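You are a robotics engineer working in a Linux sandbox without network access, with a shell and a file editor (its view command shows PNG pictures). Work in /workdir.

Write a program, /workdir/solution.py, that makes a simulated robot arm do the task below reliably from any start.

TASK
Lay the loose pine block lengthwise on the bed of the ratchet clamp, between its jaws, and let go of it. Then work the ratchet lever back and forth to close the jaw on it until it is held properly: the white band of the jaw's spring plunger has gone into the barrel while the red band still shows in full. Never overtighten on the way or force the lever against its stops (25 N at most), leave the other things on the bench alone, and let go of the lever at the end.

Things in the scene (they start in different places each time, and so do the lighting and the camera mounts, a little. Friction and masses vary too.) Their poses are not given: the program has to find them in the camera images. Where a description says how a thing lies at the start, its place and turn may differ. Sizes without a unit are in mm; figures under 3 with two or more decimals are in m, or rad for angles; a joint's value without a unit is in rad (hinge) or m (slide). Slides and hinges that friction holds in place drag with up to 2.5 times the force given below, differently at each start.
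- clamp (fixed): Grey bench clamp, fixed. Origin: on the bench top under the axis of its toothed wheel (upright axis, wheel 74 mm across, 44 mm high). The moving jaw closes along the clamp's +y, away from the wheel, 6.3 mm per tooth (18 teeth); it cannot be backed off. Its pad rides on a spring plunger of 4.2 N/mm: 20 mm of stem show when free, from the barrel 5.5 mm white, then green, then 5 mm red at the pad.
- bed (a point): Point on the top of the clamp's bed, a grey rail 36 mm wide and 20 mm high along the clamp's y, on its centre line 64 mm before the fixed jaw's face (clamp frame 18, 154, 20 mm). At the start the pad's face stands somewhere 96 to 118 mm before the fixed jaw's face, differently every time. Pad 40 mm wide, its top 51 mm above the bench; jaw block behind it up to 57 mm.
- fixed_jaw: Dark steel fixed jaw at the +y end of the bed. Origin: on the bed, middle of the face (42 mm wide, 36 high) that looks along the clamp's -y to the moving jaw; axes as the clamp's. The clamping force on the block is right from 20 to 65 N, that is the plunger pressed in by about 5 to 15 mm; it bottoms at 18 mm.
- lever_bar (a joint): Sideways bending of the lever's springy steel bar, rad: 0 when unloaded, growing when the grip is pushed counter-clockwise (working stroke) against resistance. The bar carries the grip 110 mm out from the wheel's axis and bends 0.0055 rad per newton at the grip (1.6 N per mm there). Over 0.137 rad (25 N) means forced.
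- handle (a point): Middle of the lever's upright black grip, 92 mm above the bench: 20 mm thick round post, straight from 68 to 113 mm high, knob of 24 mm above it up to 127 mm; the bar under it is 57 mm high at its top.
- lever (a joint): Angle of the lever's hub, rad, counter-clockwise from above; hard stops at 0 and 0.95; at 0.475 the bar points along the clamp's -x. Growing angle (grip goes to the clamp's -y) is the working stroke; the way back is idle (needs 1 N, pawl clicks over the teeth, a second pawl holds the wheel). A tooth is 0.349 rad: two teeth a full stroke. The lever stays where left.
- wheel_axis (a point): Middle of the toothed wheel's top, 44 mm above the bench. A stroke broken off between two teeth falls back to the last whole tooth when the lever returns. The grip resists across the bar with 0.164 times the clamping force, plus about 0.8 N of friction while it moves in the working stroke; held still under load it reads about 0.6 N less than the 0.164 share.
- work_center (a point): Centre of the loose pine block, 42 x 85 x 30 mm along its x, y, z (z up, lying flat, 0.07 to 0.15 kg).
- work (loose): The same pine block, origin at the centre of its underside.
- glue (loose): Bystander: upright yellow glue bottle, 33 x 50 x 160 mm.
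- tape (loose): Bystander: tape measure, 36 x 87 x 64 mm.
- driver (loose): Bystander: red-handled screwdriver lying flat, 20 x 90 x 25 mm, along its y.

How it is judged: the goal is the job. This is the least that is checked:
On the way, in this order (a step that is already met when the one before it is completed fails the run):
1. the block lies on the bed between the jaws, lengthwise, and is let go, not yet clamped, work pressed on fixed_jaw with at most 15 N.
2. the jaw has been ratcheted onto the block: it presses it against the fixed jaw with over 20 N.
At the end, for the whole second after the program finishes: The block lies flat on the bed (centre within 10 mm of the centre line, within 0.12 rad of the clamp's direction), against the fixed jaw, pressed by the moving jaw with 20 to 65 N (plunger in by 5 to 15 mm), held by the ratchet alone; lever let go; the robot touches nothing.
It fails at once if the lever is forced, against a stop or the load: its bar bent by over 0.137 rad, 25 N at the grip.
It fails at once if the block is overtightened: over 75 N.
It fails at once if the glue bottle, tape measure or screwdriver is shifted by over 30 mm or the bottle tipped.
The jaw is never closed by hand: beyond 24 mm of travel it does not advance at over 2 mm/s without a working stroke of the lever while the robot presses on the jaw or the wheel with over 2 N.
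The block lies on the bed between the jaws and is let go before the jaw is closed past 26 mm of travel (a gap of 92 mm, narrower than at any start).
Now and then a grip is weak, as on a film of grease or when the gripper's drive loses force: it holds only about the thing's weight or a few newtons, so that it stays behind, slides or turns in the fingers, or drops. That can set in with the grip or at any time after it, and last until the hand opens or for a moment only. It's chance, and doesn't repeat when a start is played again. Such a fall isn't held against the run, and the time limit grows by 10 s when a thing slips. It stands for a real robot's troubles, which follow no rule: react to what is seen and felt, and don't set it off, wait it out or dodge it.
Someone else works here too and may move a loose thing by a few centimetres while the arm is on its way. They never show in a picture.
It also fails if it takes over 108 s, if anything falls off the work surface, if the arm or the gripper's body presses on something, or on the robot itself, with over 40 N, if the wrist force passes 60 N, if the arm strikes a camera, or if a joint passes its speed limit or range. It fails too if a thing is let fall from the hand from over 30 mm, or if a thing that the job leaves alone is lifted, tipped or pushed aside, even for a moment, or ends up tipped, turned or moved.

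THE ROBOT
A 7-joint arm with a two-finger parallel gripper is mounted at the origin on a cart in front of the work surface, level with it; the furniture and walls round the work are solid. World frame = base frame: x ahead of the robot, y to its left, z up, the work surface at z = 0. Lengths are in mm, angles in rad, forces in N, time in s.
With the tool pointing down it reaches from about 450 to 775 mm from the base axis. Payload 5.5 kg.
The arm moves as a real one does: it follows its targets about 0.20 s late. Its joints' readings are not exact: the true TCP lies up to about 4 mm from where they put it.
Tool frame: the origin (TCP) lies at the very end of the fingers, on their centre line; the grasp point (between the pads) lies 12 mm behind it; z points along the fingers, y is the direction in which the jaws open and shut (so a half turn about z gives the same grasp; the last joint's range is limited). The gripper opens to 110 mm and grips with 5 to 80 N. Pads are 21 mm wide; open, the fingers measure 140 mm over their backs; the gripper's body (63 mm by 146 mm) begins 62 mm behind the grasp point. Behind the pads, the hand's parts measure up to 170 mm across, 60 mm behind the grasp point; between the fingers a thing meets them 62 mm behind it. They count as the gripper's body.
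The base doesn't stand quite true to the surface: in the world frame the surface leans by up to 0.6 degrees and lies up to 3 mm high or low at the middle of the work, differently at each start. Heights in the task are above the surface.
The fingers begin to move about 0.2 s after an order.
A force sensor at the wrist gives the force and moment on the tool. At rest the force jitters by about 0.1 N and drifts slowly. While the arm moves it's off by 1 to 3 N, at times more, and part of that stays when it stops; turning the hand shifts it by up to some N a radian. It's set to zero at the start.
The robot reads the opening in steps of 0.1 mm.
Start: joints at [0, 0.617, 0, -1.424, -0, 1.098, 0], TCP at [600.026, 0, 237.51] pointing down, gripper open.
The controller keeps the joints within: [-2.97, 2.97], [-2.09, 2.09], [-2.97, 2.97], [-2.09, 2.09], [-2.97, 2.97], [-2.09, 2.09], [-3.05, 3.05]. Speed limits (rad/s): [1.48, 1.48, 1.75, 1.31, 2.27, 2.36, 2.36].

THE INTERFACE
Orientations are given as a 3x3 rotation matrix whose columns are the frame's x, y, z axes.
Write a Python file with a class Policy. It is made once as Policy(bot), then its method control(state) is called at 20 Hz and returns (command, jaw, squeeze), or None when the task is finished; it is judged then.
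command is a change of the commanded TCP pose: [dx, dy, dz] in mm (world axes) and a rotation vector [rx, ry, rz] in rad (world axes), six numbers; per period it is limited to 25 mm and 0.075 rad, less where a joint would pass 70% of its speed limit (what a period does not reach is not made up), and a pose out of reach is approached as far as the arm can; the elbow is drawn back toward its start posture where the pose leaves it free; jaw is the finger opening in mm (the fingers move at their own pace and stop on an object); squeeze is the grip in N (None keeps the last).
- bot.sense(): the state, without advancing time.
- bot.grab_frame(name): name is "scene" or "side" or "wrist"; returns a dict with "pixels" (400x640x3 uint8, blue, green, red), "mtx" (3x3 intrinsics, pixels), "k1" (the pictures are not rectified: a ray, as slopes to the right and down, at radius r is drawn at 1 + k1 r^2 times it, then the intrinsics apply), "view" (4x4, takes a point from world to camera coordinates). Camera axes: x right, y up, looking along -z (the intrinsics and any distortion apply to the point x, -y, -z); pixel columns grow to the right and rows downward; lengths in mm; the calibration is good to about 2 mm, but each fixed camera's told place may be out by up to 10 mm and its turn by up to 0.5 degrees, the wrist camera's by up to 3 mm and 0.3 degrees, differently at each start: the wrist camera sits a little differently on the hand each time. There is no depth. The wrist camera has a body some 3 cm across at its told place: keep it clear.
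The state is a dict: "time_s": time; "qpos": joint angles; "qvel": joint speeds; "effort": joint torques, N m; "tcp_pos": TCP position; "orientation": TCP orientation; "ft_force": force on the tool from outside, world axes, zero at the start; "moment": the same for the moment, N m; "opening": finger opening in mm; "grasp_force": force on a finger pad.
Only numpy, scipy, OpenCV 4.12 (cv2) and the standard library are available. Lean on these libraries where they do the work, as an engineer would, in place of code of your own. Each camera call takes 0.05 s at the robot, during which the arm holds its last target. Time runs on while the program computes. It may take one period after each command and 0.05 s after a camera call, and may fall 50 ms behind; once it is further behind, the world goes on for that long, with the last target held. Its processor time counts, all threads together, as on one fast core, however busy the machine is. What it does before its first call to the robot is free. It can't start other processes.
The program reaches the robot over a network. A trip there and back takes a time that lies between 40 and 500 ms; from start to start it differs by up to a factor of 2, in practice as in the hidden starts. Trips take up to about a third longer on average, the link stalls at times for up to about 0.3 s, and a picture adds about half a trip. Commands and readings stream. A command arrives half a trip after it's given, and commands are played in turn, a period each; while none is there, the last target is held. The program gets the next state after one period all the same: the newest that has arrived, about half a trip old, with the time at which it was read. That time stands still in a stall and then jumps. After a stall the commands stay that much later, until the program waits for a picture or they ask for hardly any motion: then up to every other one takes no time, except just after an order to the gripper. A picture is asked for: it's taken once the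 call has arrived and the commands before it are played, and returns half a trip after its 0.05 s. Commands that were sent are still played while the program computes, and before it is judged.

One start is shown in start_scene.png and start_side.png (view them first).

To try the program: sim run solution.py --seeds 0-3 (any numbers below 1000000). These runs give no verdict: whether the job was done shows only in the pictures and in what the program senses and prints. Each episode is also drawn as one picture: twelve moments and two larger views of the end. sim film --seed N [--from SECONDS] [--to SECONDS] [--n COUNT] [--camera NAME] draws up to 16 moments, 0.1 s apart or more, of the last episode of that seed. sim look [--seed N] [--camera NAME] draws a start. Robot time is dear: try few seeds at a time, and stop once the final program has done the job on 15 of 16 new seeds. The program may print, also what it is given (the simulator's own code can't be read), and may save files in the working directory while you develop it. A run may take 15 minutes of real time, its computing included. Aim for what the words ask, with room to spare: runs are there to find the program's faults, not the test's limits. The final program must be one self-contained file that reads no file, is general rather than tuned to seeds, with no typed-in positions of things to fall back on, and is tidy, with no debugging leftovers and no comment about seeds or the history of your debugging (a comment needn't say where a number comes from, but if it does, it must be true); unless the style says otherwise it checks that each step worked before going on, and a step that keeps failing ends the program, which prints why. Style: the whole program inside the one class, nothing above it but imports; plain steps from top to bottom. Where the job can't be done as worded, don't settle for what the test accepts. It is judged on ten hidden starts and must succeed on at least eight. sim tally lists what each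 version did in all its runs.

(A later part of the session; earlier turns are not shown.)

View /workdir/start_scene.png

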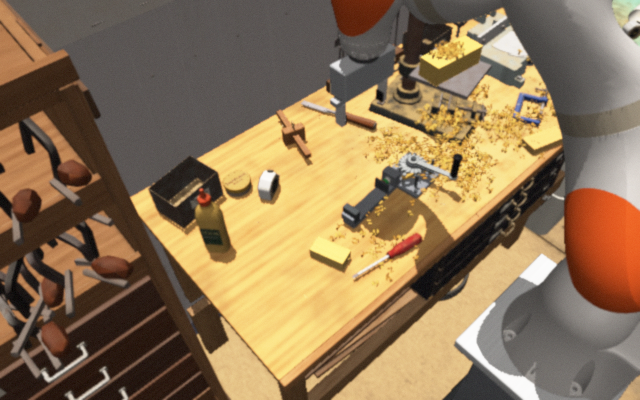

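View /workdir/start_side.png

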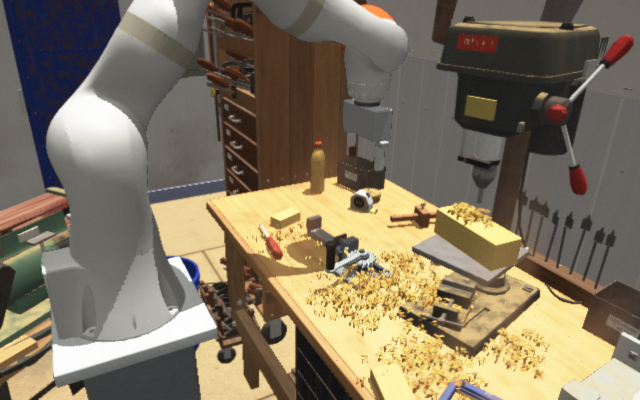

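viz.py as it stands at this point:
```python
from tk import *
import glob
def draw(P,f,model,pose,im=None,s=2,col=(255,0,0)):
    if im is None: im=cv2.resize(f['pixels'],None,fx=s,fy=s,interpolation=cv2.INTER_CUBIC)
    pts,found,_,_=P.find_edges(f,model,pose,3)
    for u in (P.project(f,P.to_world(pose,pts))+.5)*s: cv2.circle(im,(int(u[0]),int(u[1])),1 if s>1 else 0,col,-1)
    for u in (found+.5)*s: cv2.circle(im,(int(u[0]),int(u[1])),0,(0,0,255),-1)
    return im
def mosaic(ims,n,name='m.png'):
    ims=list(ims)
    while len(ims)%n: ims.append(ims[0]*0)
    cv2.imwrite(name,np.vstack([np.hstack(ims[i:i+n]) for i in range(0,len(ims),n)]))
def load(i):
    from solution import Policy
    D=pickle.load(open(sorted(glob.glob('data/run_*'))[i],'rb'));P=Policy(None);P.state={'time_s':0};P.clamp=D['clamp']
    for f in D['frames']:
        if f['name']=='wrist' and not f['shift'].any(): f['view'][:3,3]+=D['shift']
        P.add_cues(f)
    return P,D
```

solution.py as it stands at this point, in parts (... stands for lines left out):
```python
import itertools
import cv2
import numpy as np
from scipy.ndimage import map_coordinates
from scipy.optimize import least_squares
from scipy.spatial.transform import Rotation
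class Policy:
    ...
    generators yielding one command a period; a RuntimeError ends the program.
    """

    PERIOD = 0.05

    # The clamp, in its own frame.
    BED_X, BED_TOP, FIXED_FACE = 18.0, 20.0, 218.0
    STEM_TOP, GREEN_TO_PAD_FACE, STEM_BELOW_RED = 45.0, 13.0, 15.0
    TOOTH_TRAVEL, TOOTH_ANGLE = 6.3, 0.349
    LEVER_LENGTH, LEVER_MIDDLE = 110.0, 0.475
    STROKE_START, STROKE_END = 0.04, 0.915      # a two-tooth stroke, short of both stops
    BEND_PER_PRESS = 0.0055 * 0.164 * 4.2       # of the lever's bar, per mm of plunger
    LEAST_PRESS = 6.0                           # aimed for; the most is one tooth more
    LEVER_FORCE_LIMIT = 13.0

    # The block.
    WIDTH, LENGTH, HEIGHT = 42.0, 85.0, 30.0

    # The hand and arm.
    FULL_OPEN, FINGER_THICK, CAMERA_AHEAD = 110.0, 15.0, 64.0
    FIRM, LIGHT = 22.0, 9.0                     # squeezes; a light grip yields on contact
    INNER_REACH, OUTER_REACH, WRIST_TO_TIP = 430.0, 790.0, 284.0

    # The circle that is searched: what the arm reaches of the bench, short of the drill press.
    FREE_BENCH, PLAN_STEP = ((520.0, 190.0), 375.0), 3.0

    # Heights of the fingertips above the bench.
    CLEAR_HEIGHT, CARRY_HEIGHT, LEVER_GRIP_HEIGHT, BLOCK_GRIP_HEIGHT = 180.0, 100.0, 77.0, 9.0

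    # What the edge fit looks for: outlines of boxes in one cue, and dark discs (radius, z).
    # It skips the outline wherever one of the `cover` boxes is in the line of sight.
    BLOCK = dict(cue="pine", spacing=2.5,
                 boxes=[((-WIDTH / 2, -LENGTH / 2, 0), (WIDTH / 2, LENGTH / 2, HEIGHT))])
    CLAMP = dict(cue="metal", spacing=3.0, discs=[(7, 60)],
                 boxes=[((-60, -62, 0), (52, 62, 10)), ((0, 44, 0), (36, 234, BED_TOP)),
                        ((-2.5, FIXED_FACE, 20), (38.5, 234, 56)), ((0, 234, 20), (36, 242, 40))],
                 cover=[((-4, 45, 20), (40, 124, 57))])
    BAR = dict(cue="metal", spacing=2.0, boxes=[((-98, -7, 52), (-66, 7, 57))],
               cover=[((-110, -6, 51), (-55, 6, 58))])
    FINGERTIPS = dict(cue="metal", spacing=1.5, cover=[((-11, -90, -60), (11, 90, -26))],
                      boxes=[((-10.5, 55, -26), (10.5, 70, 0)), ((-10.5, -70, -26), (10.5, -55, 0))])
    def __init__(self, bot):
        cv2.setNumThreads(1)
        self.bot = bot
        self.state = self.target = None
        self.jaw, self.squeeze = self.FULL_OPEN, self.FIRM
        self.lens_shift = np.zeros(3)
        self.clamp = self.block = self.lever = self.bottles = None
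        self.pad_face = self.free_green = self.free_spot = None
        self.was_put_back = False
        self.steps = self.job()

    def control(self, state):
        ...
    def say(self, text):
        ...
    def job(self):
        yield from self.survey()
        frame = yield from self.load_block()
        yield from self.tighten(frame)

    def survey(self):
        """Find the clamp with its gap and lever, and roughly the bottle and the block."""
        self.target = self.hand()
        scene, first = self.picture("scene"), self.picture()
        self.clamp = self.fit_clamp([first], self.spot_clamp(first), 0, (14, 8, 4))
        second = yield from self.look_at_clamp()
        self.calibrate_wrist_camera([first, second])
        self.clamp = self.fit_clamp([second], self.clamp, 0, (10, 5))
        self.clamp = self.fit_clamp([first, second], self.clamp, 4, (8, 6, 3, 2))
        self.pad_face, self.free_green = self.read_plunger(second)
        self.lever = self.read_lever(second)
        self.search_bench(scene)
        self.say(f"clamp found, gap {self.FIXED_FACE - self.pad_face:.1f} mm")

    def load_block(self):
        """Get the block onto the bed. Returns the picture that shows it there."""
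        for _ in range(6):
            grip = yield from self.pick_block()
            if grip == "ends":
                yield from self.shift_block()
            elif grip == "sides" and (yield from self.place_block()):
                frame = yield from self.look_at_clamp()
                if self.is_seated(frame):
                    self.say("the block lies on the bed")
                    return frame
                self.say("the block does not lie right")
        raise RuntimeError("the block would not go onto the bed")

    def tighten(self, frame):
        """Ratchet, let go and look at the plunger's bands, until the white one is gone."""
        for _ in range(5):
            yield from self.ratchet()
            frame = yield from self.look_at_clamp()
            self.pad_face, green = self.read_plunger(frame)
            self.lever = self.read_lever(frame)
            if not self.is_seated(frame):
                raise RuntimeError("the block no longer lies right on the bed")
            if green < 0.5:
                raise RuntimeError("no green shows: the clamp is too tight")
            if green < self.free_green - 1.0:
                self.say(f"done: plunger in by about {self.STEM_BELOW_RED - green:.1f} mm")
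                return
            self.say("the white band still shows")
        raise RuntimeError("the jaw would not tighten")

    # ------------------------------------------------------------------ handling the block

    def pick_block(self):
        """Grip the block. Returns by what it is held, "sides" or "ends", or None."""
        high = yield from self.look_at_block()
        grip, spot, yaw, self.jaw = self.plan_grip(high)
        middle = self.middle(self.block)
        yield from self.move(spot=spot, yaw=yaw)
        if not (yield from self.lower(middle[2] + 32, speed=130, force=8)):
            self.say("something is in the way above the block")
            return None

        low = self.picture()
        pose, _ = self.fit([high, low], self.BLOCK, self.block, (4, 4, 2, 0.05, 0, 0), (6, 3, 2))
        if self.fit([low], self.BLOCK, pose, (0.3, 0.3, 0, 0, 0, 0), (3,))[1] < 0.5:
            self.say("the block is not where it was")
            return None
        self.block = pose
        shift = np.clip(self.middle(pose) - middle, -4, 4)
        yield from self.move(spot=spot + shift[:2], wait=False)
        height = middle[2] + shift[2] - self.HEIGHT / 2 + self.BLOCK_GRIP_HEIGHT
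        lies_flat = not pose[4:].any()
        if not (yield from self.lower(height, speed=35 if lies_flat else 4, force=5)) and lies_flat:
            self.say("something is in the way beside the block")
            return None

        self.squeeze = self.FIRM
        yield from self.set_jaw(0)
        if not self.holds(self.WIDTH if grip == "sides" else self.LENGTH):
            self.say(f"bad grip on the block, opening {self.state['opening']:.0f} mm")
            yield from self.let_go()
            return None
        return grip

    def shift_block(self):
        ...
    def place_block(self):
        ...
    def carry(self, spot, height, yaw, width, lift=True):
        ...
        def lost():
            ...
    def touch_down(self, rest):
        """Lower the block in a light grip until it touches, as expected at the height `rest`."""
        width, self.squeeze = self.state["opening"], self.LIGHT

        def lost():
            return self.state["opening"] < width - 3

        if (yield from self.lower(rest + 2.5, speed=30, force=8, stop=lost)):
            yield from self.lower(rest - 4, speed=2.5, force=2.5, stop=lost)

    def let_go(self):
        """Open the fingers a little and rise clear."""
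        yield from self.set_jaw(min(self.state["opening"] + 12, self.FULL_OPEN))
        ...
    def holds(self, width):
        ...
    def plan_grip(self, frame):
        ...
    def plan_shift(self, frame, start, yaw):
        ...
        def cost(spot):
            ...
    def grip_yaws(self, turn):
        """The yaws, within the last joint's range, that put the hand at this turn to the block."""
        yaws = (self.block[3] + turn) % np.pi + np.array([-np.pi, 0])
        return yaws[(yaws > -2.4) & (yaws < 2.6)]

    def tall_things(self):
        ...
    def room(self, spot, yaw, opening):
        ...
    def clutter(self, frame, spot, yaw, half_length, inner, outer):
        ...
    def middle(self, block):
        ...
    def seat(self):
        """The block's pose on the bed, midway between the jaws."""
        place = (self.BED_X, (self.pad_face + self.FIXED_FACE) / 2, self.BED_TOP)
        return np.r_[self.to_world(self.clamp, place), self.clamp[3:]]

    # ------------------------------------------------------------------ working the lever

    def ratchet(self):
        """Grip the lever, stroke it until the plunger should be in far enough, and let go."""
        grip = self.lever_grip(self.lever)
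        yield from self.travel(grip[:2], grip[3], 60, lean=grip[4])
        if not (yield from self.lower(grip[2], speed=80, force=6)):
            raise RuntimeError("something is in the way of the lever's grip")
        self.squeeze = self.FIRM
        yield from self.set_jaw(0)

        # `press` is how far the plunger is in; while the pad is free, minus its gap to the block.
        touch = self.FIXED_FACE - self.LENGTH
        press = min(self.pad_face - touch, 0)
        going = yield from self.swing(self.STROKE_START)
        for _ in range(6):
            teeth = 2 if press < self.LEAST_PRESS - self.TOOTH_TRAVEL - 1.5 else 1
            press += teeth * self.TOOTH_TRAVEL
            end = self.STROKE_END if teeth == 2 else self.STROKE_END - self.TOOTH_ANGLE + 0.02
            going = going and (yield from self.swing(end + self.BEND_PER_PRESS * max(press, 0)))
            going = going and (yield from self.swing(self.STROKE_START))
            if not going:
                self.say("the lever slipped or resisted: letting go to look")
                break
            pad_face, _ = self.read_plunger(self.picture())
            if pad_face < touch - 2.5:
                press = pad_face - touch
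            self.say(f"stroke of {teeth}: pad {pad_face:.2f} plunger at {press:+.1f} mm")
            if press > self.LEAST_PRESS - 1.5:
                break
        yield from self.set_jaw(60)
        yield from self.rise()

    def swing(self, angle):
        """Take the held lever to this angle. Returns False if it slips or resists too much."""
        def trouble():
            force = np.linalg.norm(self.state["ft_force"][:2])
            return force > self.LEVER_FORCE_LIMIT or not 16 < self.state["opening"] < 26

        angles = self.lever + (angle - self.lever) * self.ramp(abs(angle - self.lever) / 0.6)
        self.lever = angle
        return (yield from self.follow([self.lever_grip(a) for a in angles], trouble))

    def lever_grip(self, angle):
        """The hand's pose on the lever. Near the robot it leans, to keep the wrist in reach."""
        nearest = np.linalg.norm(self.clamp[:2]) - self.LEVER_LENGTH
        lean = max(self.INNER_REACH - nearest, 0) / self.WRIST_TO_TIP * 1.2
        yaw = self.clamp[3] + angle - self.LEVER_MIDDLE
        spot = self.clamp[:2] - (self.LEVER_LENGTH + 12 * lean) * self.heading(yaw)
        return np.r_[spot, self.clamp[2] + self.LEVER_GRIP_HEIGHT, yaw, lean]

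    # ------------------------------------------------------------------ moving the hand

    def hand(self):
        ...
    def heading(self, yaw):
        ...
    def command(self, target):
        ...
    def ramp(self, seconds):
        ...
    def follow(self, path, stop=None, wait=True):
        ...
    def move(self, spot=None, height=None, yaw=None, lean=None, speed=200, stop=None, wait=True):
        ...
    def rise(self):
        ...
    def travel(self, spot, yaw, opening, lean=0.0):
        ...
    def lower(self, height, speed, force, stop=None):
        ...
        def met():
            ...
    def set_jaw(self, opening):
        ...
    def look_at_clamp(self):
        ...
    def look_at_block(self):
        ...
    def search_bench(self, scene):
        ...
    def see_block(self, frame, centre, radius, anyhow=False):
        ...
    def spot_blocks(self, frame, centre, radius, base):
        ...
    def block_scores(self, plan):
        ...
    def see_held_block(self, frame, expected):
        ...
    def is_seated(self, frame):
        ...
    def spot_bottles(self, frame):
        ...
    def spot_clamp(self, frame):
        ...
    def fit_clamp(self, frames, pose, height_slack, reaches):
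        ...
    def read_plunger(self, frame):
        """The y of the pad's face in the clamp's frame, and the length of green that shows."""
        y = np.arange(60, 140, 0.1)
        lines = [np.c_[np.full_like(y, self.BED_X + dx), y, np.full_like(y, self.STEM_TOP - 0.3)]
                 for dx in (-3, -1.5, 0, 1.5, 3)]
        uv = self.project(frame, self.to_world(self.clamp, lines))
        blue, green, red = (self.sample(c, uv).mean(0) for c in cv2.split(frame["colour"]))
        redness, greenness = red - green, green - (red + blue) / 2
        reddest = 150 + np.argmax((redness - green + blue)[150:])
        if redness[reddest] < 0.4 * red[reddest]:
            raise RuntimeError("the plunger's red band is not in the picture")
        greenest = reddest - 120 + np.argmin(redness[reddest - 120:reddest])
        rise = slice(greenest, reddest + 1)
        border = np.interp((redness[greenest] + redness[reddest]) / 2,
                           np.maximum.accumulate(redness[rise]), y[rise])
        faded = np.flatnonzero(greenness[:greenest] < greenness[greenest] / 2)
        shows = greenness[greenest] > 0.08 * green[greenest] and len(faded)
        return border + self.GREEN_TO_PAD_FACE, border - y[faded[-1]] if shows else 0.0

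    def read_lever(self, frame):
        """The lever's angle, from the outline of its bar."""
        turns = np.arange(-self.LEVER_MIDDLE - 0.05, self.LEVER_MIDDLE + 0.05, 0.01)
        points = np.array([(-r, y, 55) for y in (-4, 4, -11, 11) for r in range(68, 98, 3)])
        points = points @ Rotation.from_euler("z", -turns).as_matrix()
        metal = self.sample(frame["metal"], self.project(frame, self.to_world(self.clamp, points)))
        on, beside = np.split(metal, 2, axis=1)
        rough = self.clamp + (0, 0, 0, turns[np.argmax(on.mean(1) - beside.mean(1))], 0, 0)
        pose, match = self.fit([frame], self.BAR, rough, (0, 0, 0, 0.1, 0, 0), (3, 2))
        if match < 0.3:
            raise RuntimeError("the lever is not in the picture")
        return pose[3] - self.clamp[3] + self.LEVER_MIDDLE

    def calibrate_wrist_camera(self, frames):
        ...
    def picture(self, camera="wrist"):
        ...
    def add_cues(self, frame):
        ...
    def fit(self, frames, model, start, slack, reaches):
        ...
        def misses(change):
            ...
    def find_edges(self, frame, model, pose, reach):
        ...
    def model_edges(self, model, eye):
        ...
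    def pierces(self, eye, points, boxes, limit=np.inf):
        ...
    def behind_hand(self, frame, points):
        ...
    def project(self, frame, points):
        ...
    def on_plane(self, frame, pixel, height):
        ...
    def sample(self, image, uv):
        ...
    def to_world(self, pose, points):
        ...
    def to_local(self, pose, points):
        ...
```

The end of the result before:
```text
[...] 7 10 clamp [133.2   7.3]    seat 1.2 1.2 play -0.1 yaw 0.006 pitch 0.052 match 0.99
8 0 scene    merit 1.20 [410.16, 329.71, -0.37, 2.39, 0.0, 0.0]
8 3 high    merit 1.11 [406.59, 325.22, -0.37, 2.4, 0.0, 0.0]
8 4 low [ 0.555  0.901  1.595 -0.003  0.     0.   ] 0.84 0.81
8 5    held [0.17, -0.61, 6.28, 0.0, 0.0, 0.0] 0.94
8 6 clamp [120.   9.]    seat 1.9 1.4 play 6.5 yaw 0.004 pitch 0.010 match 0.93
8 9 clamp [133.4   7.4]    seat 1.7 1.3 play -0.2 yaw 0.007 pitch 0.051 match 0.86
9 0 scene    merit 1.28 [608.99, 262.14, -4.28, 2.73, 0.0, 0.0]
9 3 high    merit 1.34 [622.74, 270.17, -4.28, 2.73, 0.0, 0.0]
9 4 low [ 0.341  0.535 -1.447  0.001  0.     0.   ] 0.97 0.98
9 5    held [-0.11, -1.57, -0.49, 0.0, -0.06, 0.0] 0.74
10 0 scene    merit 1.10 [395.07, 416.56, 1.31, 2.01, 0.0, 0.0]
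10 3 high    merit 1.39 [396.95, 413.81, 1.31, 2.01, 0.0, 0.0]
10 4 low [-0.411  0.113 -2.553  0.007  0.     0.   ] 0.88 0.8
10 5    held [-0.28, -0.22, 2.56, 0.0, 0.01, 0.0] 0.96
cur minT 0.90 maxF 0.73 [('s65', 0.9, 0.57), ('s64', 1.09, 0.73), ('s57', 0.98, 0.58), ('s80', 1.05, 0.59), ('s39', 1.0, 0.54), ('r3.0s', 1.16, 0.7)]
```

```bash
cd /workdir; cat > t13.py <<'E'
from viz import *
import sys
for r in range(int(sys.argv[1]),len(glob.glob('data/run_*'))):
    D=pickle.load(open(sorted(glob.glob('data/run_*'))[r],'rb'));T=D['trace'];c=D['clamp']
    # cols: t, hand5, target5, F3, opening, grasp, jaw
    if T.shape[1]<25: continue
    held=(T[:,14]>38)&(T[:,14]<46)&(T[:,16]==0);rel=np.flatnonzero(held[:-1]&(T[1:,16]>0));gr=np.flatnonzero(~held[:-1]&held[1:])
    for k in rel:
        g=gr[gr<k][-1];w=slice(k-25,k+8)
        print(r,'t %.1f grip z %.1f  release z %.1f (rel. to clamp+9/29) min cmd %.1f Fz max %.1f'%(T[k,0],T[g,3]-c[2]-9,T[k,3]-c[2]-29,T[w,8].min()-c[2]-29,T[w,13].max()))
    lv=(T[:,14]>18)&(T[:,14]<22)&(T[:,16]==0)&(T[:,3]-c[2]<80)
    if lv.any(): F=np.linalg.norm(T[lv,11:13],axis=1);print('   lever Fxy max %.1f  Fz max %.1f'%(F.max(),abs(T[lv,13]).max()),'q4 min %.2f'%T[:,21].min(),'q7',T[:,24].min().round(2),T[:,24].max().round(2))
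E
python3 t13.py 1
```

```text
1 t 37.2 grip z -0.8  release z -2.5 (rel. to clamp+9/29) min cmd -3.3 Fz max 17.3
AttributeError: 'float' object has no attribute 'sqrt'

The above exception was the direct cause of the following exception:

Traceback (most recent call last):
  File "/workdir/t13.py", line 12, in <module>
    if lv.any(): F=np.linalg.norm(T[lv,11:13],axis=1);print('   lever Fxy max %.1f  Fz max %.1f'%(F.max(),abs(T[lv,13]).max()),'q4 min %.2f'%T[:,21].min(),'q7',T[:,24].min().round(2),T[:,24].max().round(2))
                   ~~~~~~~~~~~~~~^^^^^^^^^^^^^^^^^^^^
TypeError: loop of ufunc does not support argument 0 of type float which has no callable sqrt method
```

```bash
cd /workdir; sed -i "s/T=D\['trace'\];c=/T=D['trace'].astype(float);c=/" t13.py; python3 t13.py 1
```

```text
1 t 37.2 grip z -0.8  release z -2.5 (rel. to clamp+9/29) min cmd -3.3 Fz max 17.3
   lever Fxy max 8.1  Fz max 9.7 q4 min -1.95 q7 -1.42 1.88
2 t 18.3 grip z -0.1  release z 0.7 (rel. to clamp+9/29) min cmd -0.0 Fz max 15.9
   lever Fxy max 6.4  Fz max 4.1 q4 min -1.88 q7 -0.4 2.06
3 t 20.5 grip z 2.7  release z 2.0 (rel. to clamp+9/29) min cmd 1.2 Fz max 15.1
   lever Fxy max 8.7  Fz max 5.5 q4 min -2.02 q7 -0.15 2.35
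4 t 21.3 grip z 4.0  release z -16.4 (rel. to clamp+9/29) min cmd -16.9 Fz max 17.6
5 t 17.4 grip z 1.7  release z 2.0 (rel. to clamp+9/29) min cmd 1.6 Fz max 6.6
   lever Fxy max 7.1  Fz max 10.1 q4 min -1.92 q7 -0.52 2.69
6 t 17.6 grip z 0.3  release z 1.6 (rel. to clamp+9/29) min cmd 1.2 Fz max 15.4
   lever Fxy max 7.0  Fz max 9.3 q4 min -2.03 q7 -0.78 2.58
7 t 19.5 grip z 0.5  release z -0.6 (rel. to clamp+9/29) min cmd -1.3 Fz max 16.4
   lever Fxy max 8.4  Fz max 6.4 q4 min -1.99 q7 -0.38 2.5
8 t 21.6 grip z -4.0  release z -5.4 (rel. to clamp+9/29) min cmd -6.3 Fz max 12.4
   lever Fxy max 7.6  Fz max 5.0 q4 min -1.77 q7 -0.52 2.89
```

```bash
cd /workdir; cat > t14.py <<'E'
from viz import *
import sys
ims=[]
for r in range(len(glob.glob('data/run_*'))):
    P,D=load(r);out=[]
    for i,f in enumerate(D['frames']):
        if i<2 or f['name']!='wrist':continue
        loc=P.to_local(P.clamp,f['tool'][:3,3])
        if not (f['opening']>108 and np.hypot(loc[0]+95,loc[1]-108)<40) and not f['opening']<22: continue
        if r in(0,4) and 8<i<22: continue
        row=[]
        for g in (1,2.2):
            h=dict(f,colour=(f['colour']/255)**g*255)
            try: row+=list(np.round(P.read_plunger(h),1))
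            except Exception: row+=[0,0]
        out.append((i,'side' if f['opening']<22 else 'top',[float(v) for v in row]))
    print(r,out)
    if r in (1,2,3,5,6,8): ims+=[rect(D['frames'][k],P.clamp,45,(-5,50),(70,140),8) for k in (2,-1,-2)]
mosaic(ims,3)
E
python3 t14.py
```

View /workdir/m.png

```text
0 [(2, 'top', [99.6, 8.7, 99.6, 8.9]), (6, 'top', [99.6, 8.7, 99.6, 8.9]), (7, 'side', [97.5, 9.1, 97.5, 9.2]), (8, 'side', [97.6, 9.1, 97.6, 9.3]), (22, 'side', [0.0, 0.0, 91.0, 0.0]), (23, 'side', [132.7, 9.1, 132.7, 9.3]), (24, 'top', [132.9, 8.9, 132.8, 8.9])]
1 [(2, 'top', [107.3, 8.8, 107.3, 9.2]), (8, 'top', [107.3, 8.9, 107.2, 9.3]), (9, 'side', [115.5, 9.1, 115.5, 9.3]), (10, 'side', [128.1, 9.1, 128.1, 9.2]), (11, 'side', [132.8, 4.2, 132.8, 4.3]), (12, 'top', [133.0, 7.3, 133.0, 7.5])]
2 [(2, 'top', [99.7, 8.8, 99.6, 8.9]), (6, 'top', [99.7, 8.8, 99.7, 9.0]), (7, 'side', [109.2, 9.1, 109.2, 9.3]), (8, 'side', [121.9, 9.2, 121.9, 9.3]), (9, 'side', [133.0, 9.2, 132.9, 9.3]), (10, 'side', [133.0, 4.3, 132.9, 4.3]), (11, 'top', [132.9, 7.4, 132.9, 7.6])]
3 [(2, 'top', [115.8, 9.0, 115.9, 9.5]), (6, 'top', [115.8, 9.0, 115.9, 9.5]), (7, 'side', [128.3, 9.0, 128.3, 9.2]), (8, 'side', [133.0, 4.2, 133.0, 4.3]), (9, 'top', [133.6, 7.3, 133.7, 7.6])]
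4 [(2, 'top', [111.7, 8.9, 111.6, 8.9]), (7, 'top', [111.8, 8.9, 111.8, 9.1]), (22, 'top', [111.8, 8.9, 111.8, 9.1]), (27, 'top', [111.8, 8.9, 111.8, 9.1])]
5 [(2, 'top', [111.7, 8.9, 111.7, 9.0]), (6, 'top', [111.8, 8.9, 111.8, 9.1]), (7, 'side', [122.1, 9.2, 122.1, 9.4]), (8, 'side', [133.1, 9.1, 133.1, 9.3]), (9, 'side', [133.2, 4.5, 133.2, 4.5]), (10, 'top', [133.1, 7.9, 133.0, 7.8])]
6 [(2, 'top', [117.9, 8.9, 117.9, 9.1]), (6, 'top', [118.1, 8.7, 118.1, 9.0]), (7, 'side', [128.6, 9.2, 128.6, 9.4]), (8, 'side', [133.3, 3.3, 133.3, 3.3]), (9, 'top', [133.4, 7.3, 133.3, 7.4])]
7 [(2, 'top', [108.2, 8.8, 108.2, 9.1]), (6, 'top', [108.1, 8.7, 108.1, 9.0]), (7, 'side', [115.5, 9.0, 115.5, 9.2]), (8, 'side', [128.1, 9.0, 128.1, 9.2]), (9, 'side', [132.8, 4.3, 132.8, 4.3]), (10, 'top', [133.2, 7.3, 133.2, 7.3])]
8 [(2, 'top', [119.9, 8.9, 119.9, 9.1]), (6, 'top', [120.0, 9.0, 120.0, 9.3]), (7, 'side', [128.3, 9.2, 128.2, 9.2]), (8, 'side', [133.0, 4.3, 132.9, 4.3]), (9, 'top', [133.4, 7.4, 133.4, 7.5])]
9 [(2, 'top', [101.0, 8.9, 101.1, 9.5])]
10 [(2, 'top', [116.3, 8.3, 116.4, 7.5])]
```

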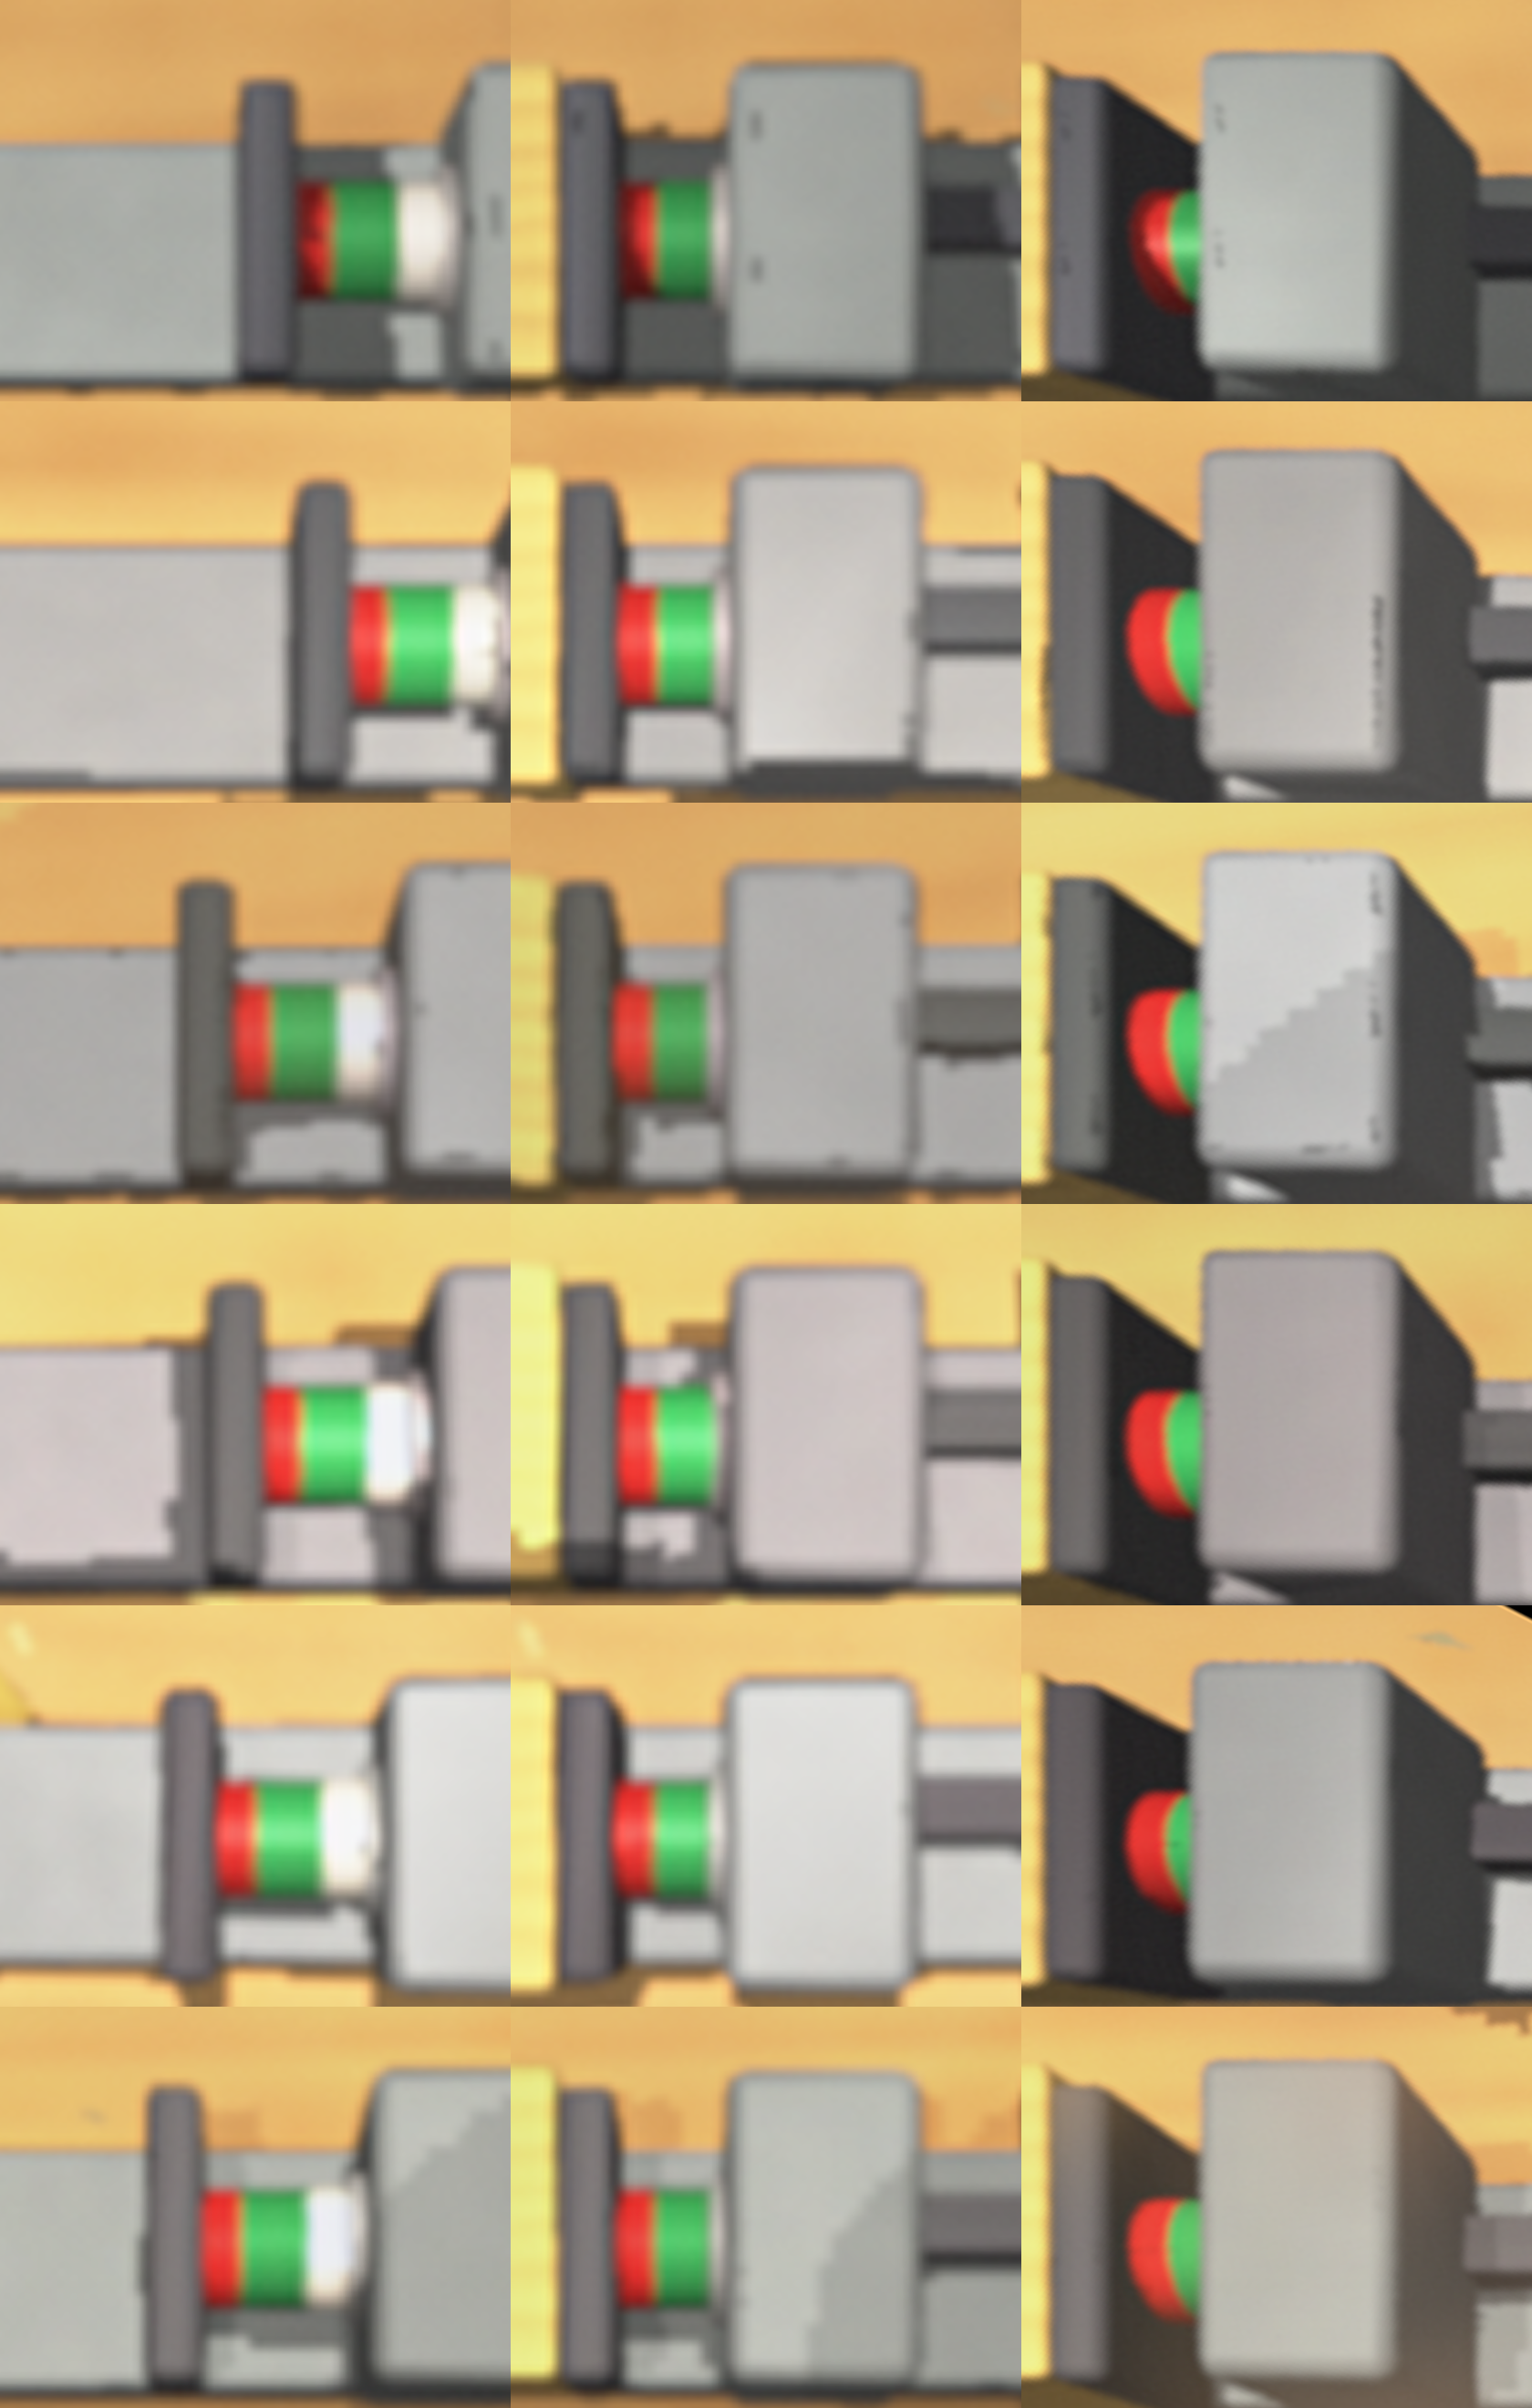

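```bash
cd /workdir; python3 - <<'E'
s=open('solution.py').read()
def rep(a,b):
    global s
    assert a in s,a
    s=s.replace(a,b)
a=s.index("    def tighten(");b=s.index("    # ------------------------------------------------------------------ handling")
s=s[:a]+'''    def tighten(self):
        """Ratchet, let go, and check from above that the block is held properly."""
        for _ in range(4):
            tight = yield from self.ratchet()
            frame = yield from self.look_at_clamp()
            self.pad_face, green = self.read_plunger(frame)
            self.lever = self.read_lever(frame)
            if not self.is_seated(frame):
                raise RuntimeError("the block no longer lies right on the bed")
            if green == 0:
                raise RuntimeError("no green shows: the clamp is too tight")
            if tight and green < self.WHOLE_GREEN:
                self.say(f"done: the white band is in, {green:.1f} mm of green shows")
                return
        raise RuntimeError("the jaw would not tighten")

'''+s[b:]
rep('''        frame = yield from self.load_block()
        yield from self.tighten(frame)''','''        yield from self.load_block()
        yield from self.tighten()''')
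rep('"""Get the block onto the bed. Returns the picture that shows it there."""','"""Get the block onto the bed, and see that it lies there."""')
rep('''                frame = yield from self.look_at_clamp()
                if self.is_seated(frame):
                    self.say("the block lies on the bed")
                    return frame''','''                if self.is_seated((yield from self.look_at_clamp())):
                    self.say("the block lies on the bed")
                    return''')
rep("self.pad_face, self.free_green = self.read_plunger(second)","self.pad_face, _ = self.read_plunger(second)")
rep("self.pad_face = self.free_green = self.free_spot","self.pad_face = self.free_spot")
a=s.index("    def ratchet(");b=s.index("    def lever_grip(")
s=s[:a]+'''    def ratchet(self):
        """Grip the lever, stroke it, and let go. Says whether the plunger is in far enough."""
        grip = self.lever_grip(self.lever)
        yield from self.travel(grip[:2], grip[3], 60, lean=grip[4])
        if not (yield from self.lower(grip[2], speed=80, force=6)):
            raise RuntimeError("something is in the way of the lever's grip")
        self.squeeze = self.EASY
        yield from self.set_jaw(0)

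        tight = False
        for _ in range(7):
            if not (yield from self.swing(self.STROKE_START)):
                break
            press = self.read_press(self.picture())
            self.say(f"plunger at {press:+.1f} mm")
            tight = press >= self.LEAST_PRESS
            if tight or not (yield from self.swing(self.stroke_end(press))):
                break
        yield from self.set_jaw(60)
        yield from self.rise()
        return tight

    def stroke_end(self, press):
        """How far to take the grip: two teeth while the pad is well clear, else one."""
        if press < -2:
            end, teeth = self.STROKE_END, 2
        else:
            end, teeth = self.STROKE_END - self.TOOTH_ANGLE + 0.015, 1
        return end + self.BEND_PER_PRESS * max(press + teeth * self.TOOTH_TRAVEL, 0)

    def swing(self, angle):
        """Take the held lever to this angle. Returns False if it slips or resists too much."""
        def trouble():
            force = self.state["ft_force"]
            across = force[:2] @ self.heading(self.hand()[3] + np.pi / 2)
            return (abs(across) > self.LEVER_FORCE_LIMIT or np.linalg.norm(force) > 25
                    or not 16 < self.state["opening"] < 26)

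        angles = self.lever + (angle - self.lever) * self.ramp(abs(angle - self.lever) / 0.6)
        self.lever = angle
        if (yield from self.follow([self.lever_grip(a) for a in angles], trouble)):
            return True
        self.say("the lever slipped or resisted: letting go to look")
        return False

'''+s[b:]
rep('''        blue, green, red = (self.sample(c, uv).mean(0) for c in cv2.split(frame["colour"]))
''','''        colours = np.array([self.sample(c, uv).mean(0) for c in cv2.split(frame["colour"])])
        blue, green, red = colours / (colours.sum(0) + 15)
''')
rep('''    def read_lever(self''','''    def read_press(self, frame):
        """How far the plunger is in, seen from the lever; negative while the pad is clear.

        From there the jaw block's top edge hides the stem, and the more so the further it is in.
        """
        pad_face, green = self.read_plunger(frame)
        clear = self.FIXED_FACE - self.LENGTH - pad_face
        if clear > 2 or green > self.WHOLE_GREEN:
            return -clear
        _, eye_y, eye_z = self.to_local(self.clamp, np.linalg.inv(frame["view"])[:3, 3])
        hidden_from = pad_face - self.GREEN_TO_PAD_FACE - green
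        edge = eye_y + (hidden_from - eye_y) * (eye_z - self.EDGE_TOP) / (eye_z - self.STEM_TOP)
        return edge + self.EDGE_TO_PAD_FACE - pad_face

    def read_lever(self''')
rep("    STEM_TOP, GREEN_TO_PAD_FACE, STEM_BELOW_RED = 45.0, 13.0, 15.0\n","""    STEM_TOP, GREEN_TO_PAD_FACE = 45.0, 13.0
    EDGE_TOP, EDGE_TO_PAD_FACE = 56.0, 31.0     # the jaw block's rounded edge, plunger free
    WHOLE_GREEN = 8.3                           # more green than this: none of it has gone in
""")
rep("LEAST_PRESS = 6.0                           # aimed for; the most is one tooth more","LEAST_PRESS = 5.8                           # the white band and a little more")
rep("FIRM, LIGHT = 22.0, 9.0                     # squeezes; a light grip yields on contact","FIRM, EASY, LIGHT = 22.0, 15.0, 9.0         # squeezes: to carry, on the lever, to set down")
rep("shift = np.clip(self.middle(pose) - middle, -4, 4)","shift = np.clip(self.middle(pose) - middle, -2.5, 2.5)")
rep("self.lower(rest + 2.5, speed=30","self.lower(rest + 4.5, speed=30")
rep("self.lower(rest - 4, speed=2.5","self.lower(rest - 3.5, speed=3")
rep("return yaws[(yaws > -2.4) & (yaws < 2.6)]","return yaws[np.abs(yaws - np.arctan2(self.block[1], self.block[0])) < 2.85]")
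rep("LEVER_GRIP_HEIGHT, BLOCK_GRIP_HEIGHT = 180.0, 100.0, 77.0, 9.0","LEVER_GRIP_HEIGHT, BLOCK_GRIP_HEIGHT = 180.0, 100.0, 77.0, 10.0")
open('solution.py','w').write(s)
s=open('t14.py').read()
s=s.replace("for g in (1,2.2)","for g in (1,)").replace("        out.append((i,","        if f['opening']<22 and row[0]: row.append(round(P.read_press(f),1))\n        out.append((i,")
open('t14.py','w').write(s)
E
python3 t14.py
```

```text
0 [(2, 'top', [99.8, 8.7]), (6, 'top', [99.7, 8.6]), (7, 'side', [97.6, 9.0, -35.4]), (8, 'side', [97.7, 9.1, -35.3]), (22, 'side', [0.0, 0.0]), (23, 'side', [132.8, 9.0, -0.2]), (24, 'top', [133.0, 8.8])]
1 [(2, 'top', [107.5, 8.6]), (8, 'top', [107.5, 8.6]), (9, 'side', [115.6, 9.0, -17.4]), (10, 'side', [128.2, 9.0, -4.8]), (11, 'side', [132.9, 4.2, 7.6]), (12, 'top', [133.1, 7.2])]
2 [(2, 'top', [99.8, 8.6]), (6, 'top', [99.9, 8.8]), (7, 'side', [109.3, 9.0, -23.7]), (8, 'side', [122.0, 9.1, -11.0]), (9, 'side', [133.0, 9.0, 0.0]), (10, 'side', [133.1, 4.4, 7.5]), (11, 'top', [133.1, 7.5])]
3 [(2, 'top', [115.9, 8.7]), (6, 'top', [115.9, 8.7]), (7, 'side', [128.4, 9.0, -4.6]), (8, 'side', [133.0, 4.1, 7.9]), (9, 'top', [133.6, 7.1])]
4 [(2, 'top', [111.9, 8.9]), (7, 'top', [111.9, 8.8]), (22, 'top', [112.0, 8.9]), (27, 'top', [111.9, 8.8])]
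5 [(2, 'top', [111.9, 8.8]), (6, 'top', [112.0, 8.9]), (7, 'side', [122.2, 9.1, -10.8]), (8, 'side', [133.2, 9.1, 0.2]), (9, 'side', [133.3, 4.6, 7.3]), (10, 'top', [133.2, 7.9])]
6 [(2, 'top', [118.0, 8.7]), (6, 'top', [118.3, 8.6]), (7, 'side', [128.6, 9.0, -4.4]), (8, 'side', [133.4, 3.3, 7.6]), (9, 'top', [133.5, 7.3])]
7 [(2, 'top', [108.2, 8.5]), (6, 'top', [108.2, 8.5]), (7, 'side', [115.5, 8.8, -17.5]), (8, 'side', [128.1, 8.8, -4.9]), (9, 'side', [132.8, 4.2, 7.8]), (10, 'top', [133.3, 7.3])]
8 [(2, 'top', [120.0, 8.7]), (6, 'top', [120.0, 8.6]), (7, 'side', [128.3, 9.0, -4.7]), (8, 'side', [133.0, 4.2, 7.7]), (9, 'top', [133.4, 7.3])]
9 [(2, 'top', [101.0, 8.5])]
10 [(2, 'top', [116.4, 8.6])]
```

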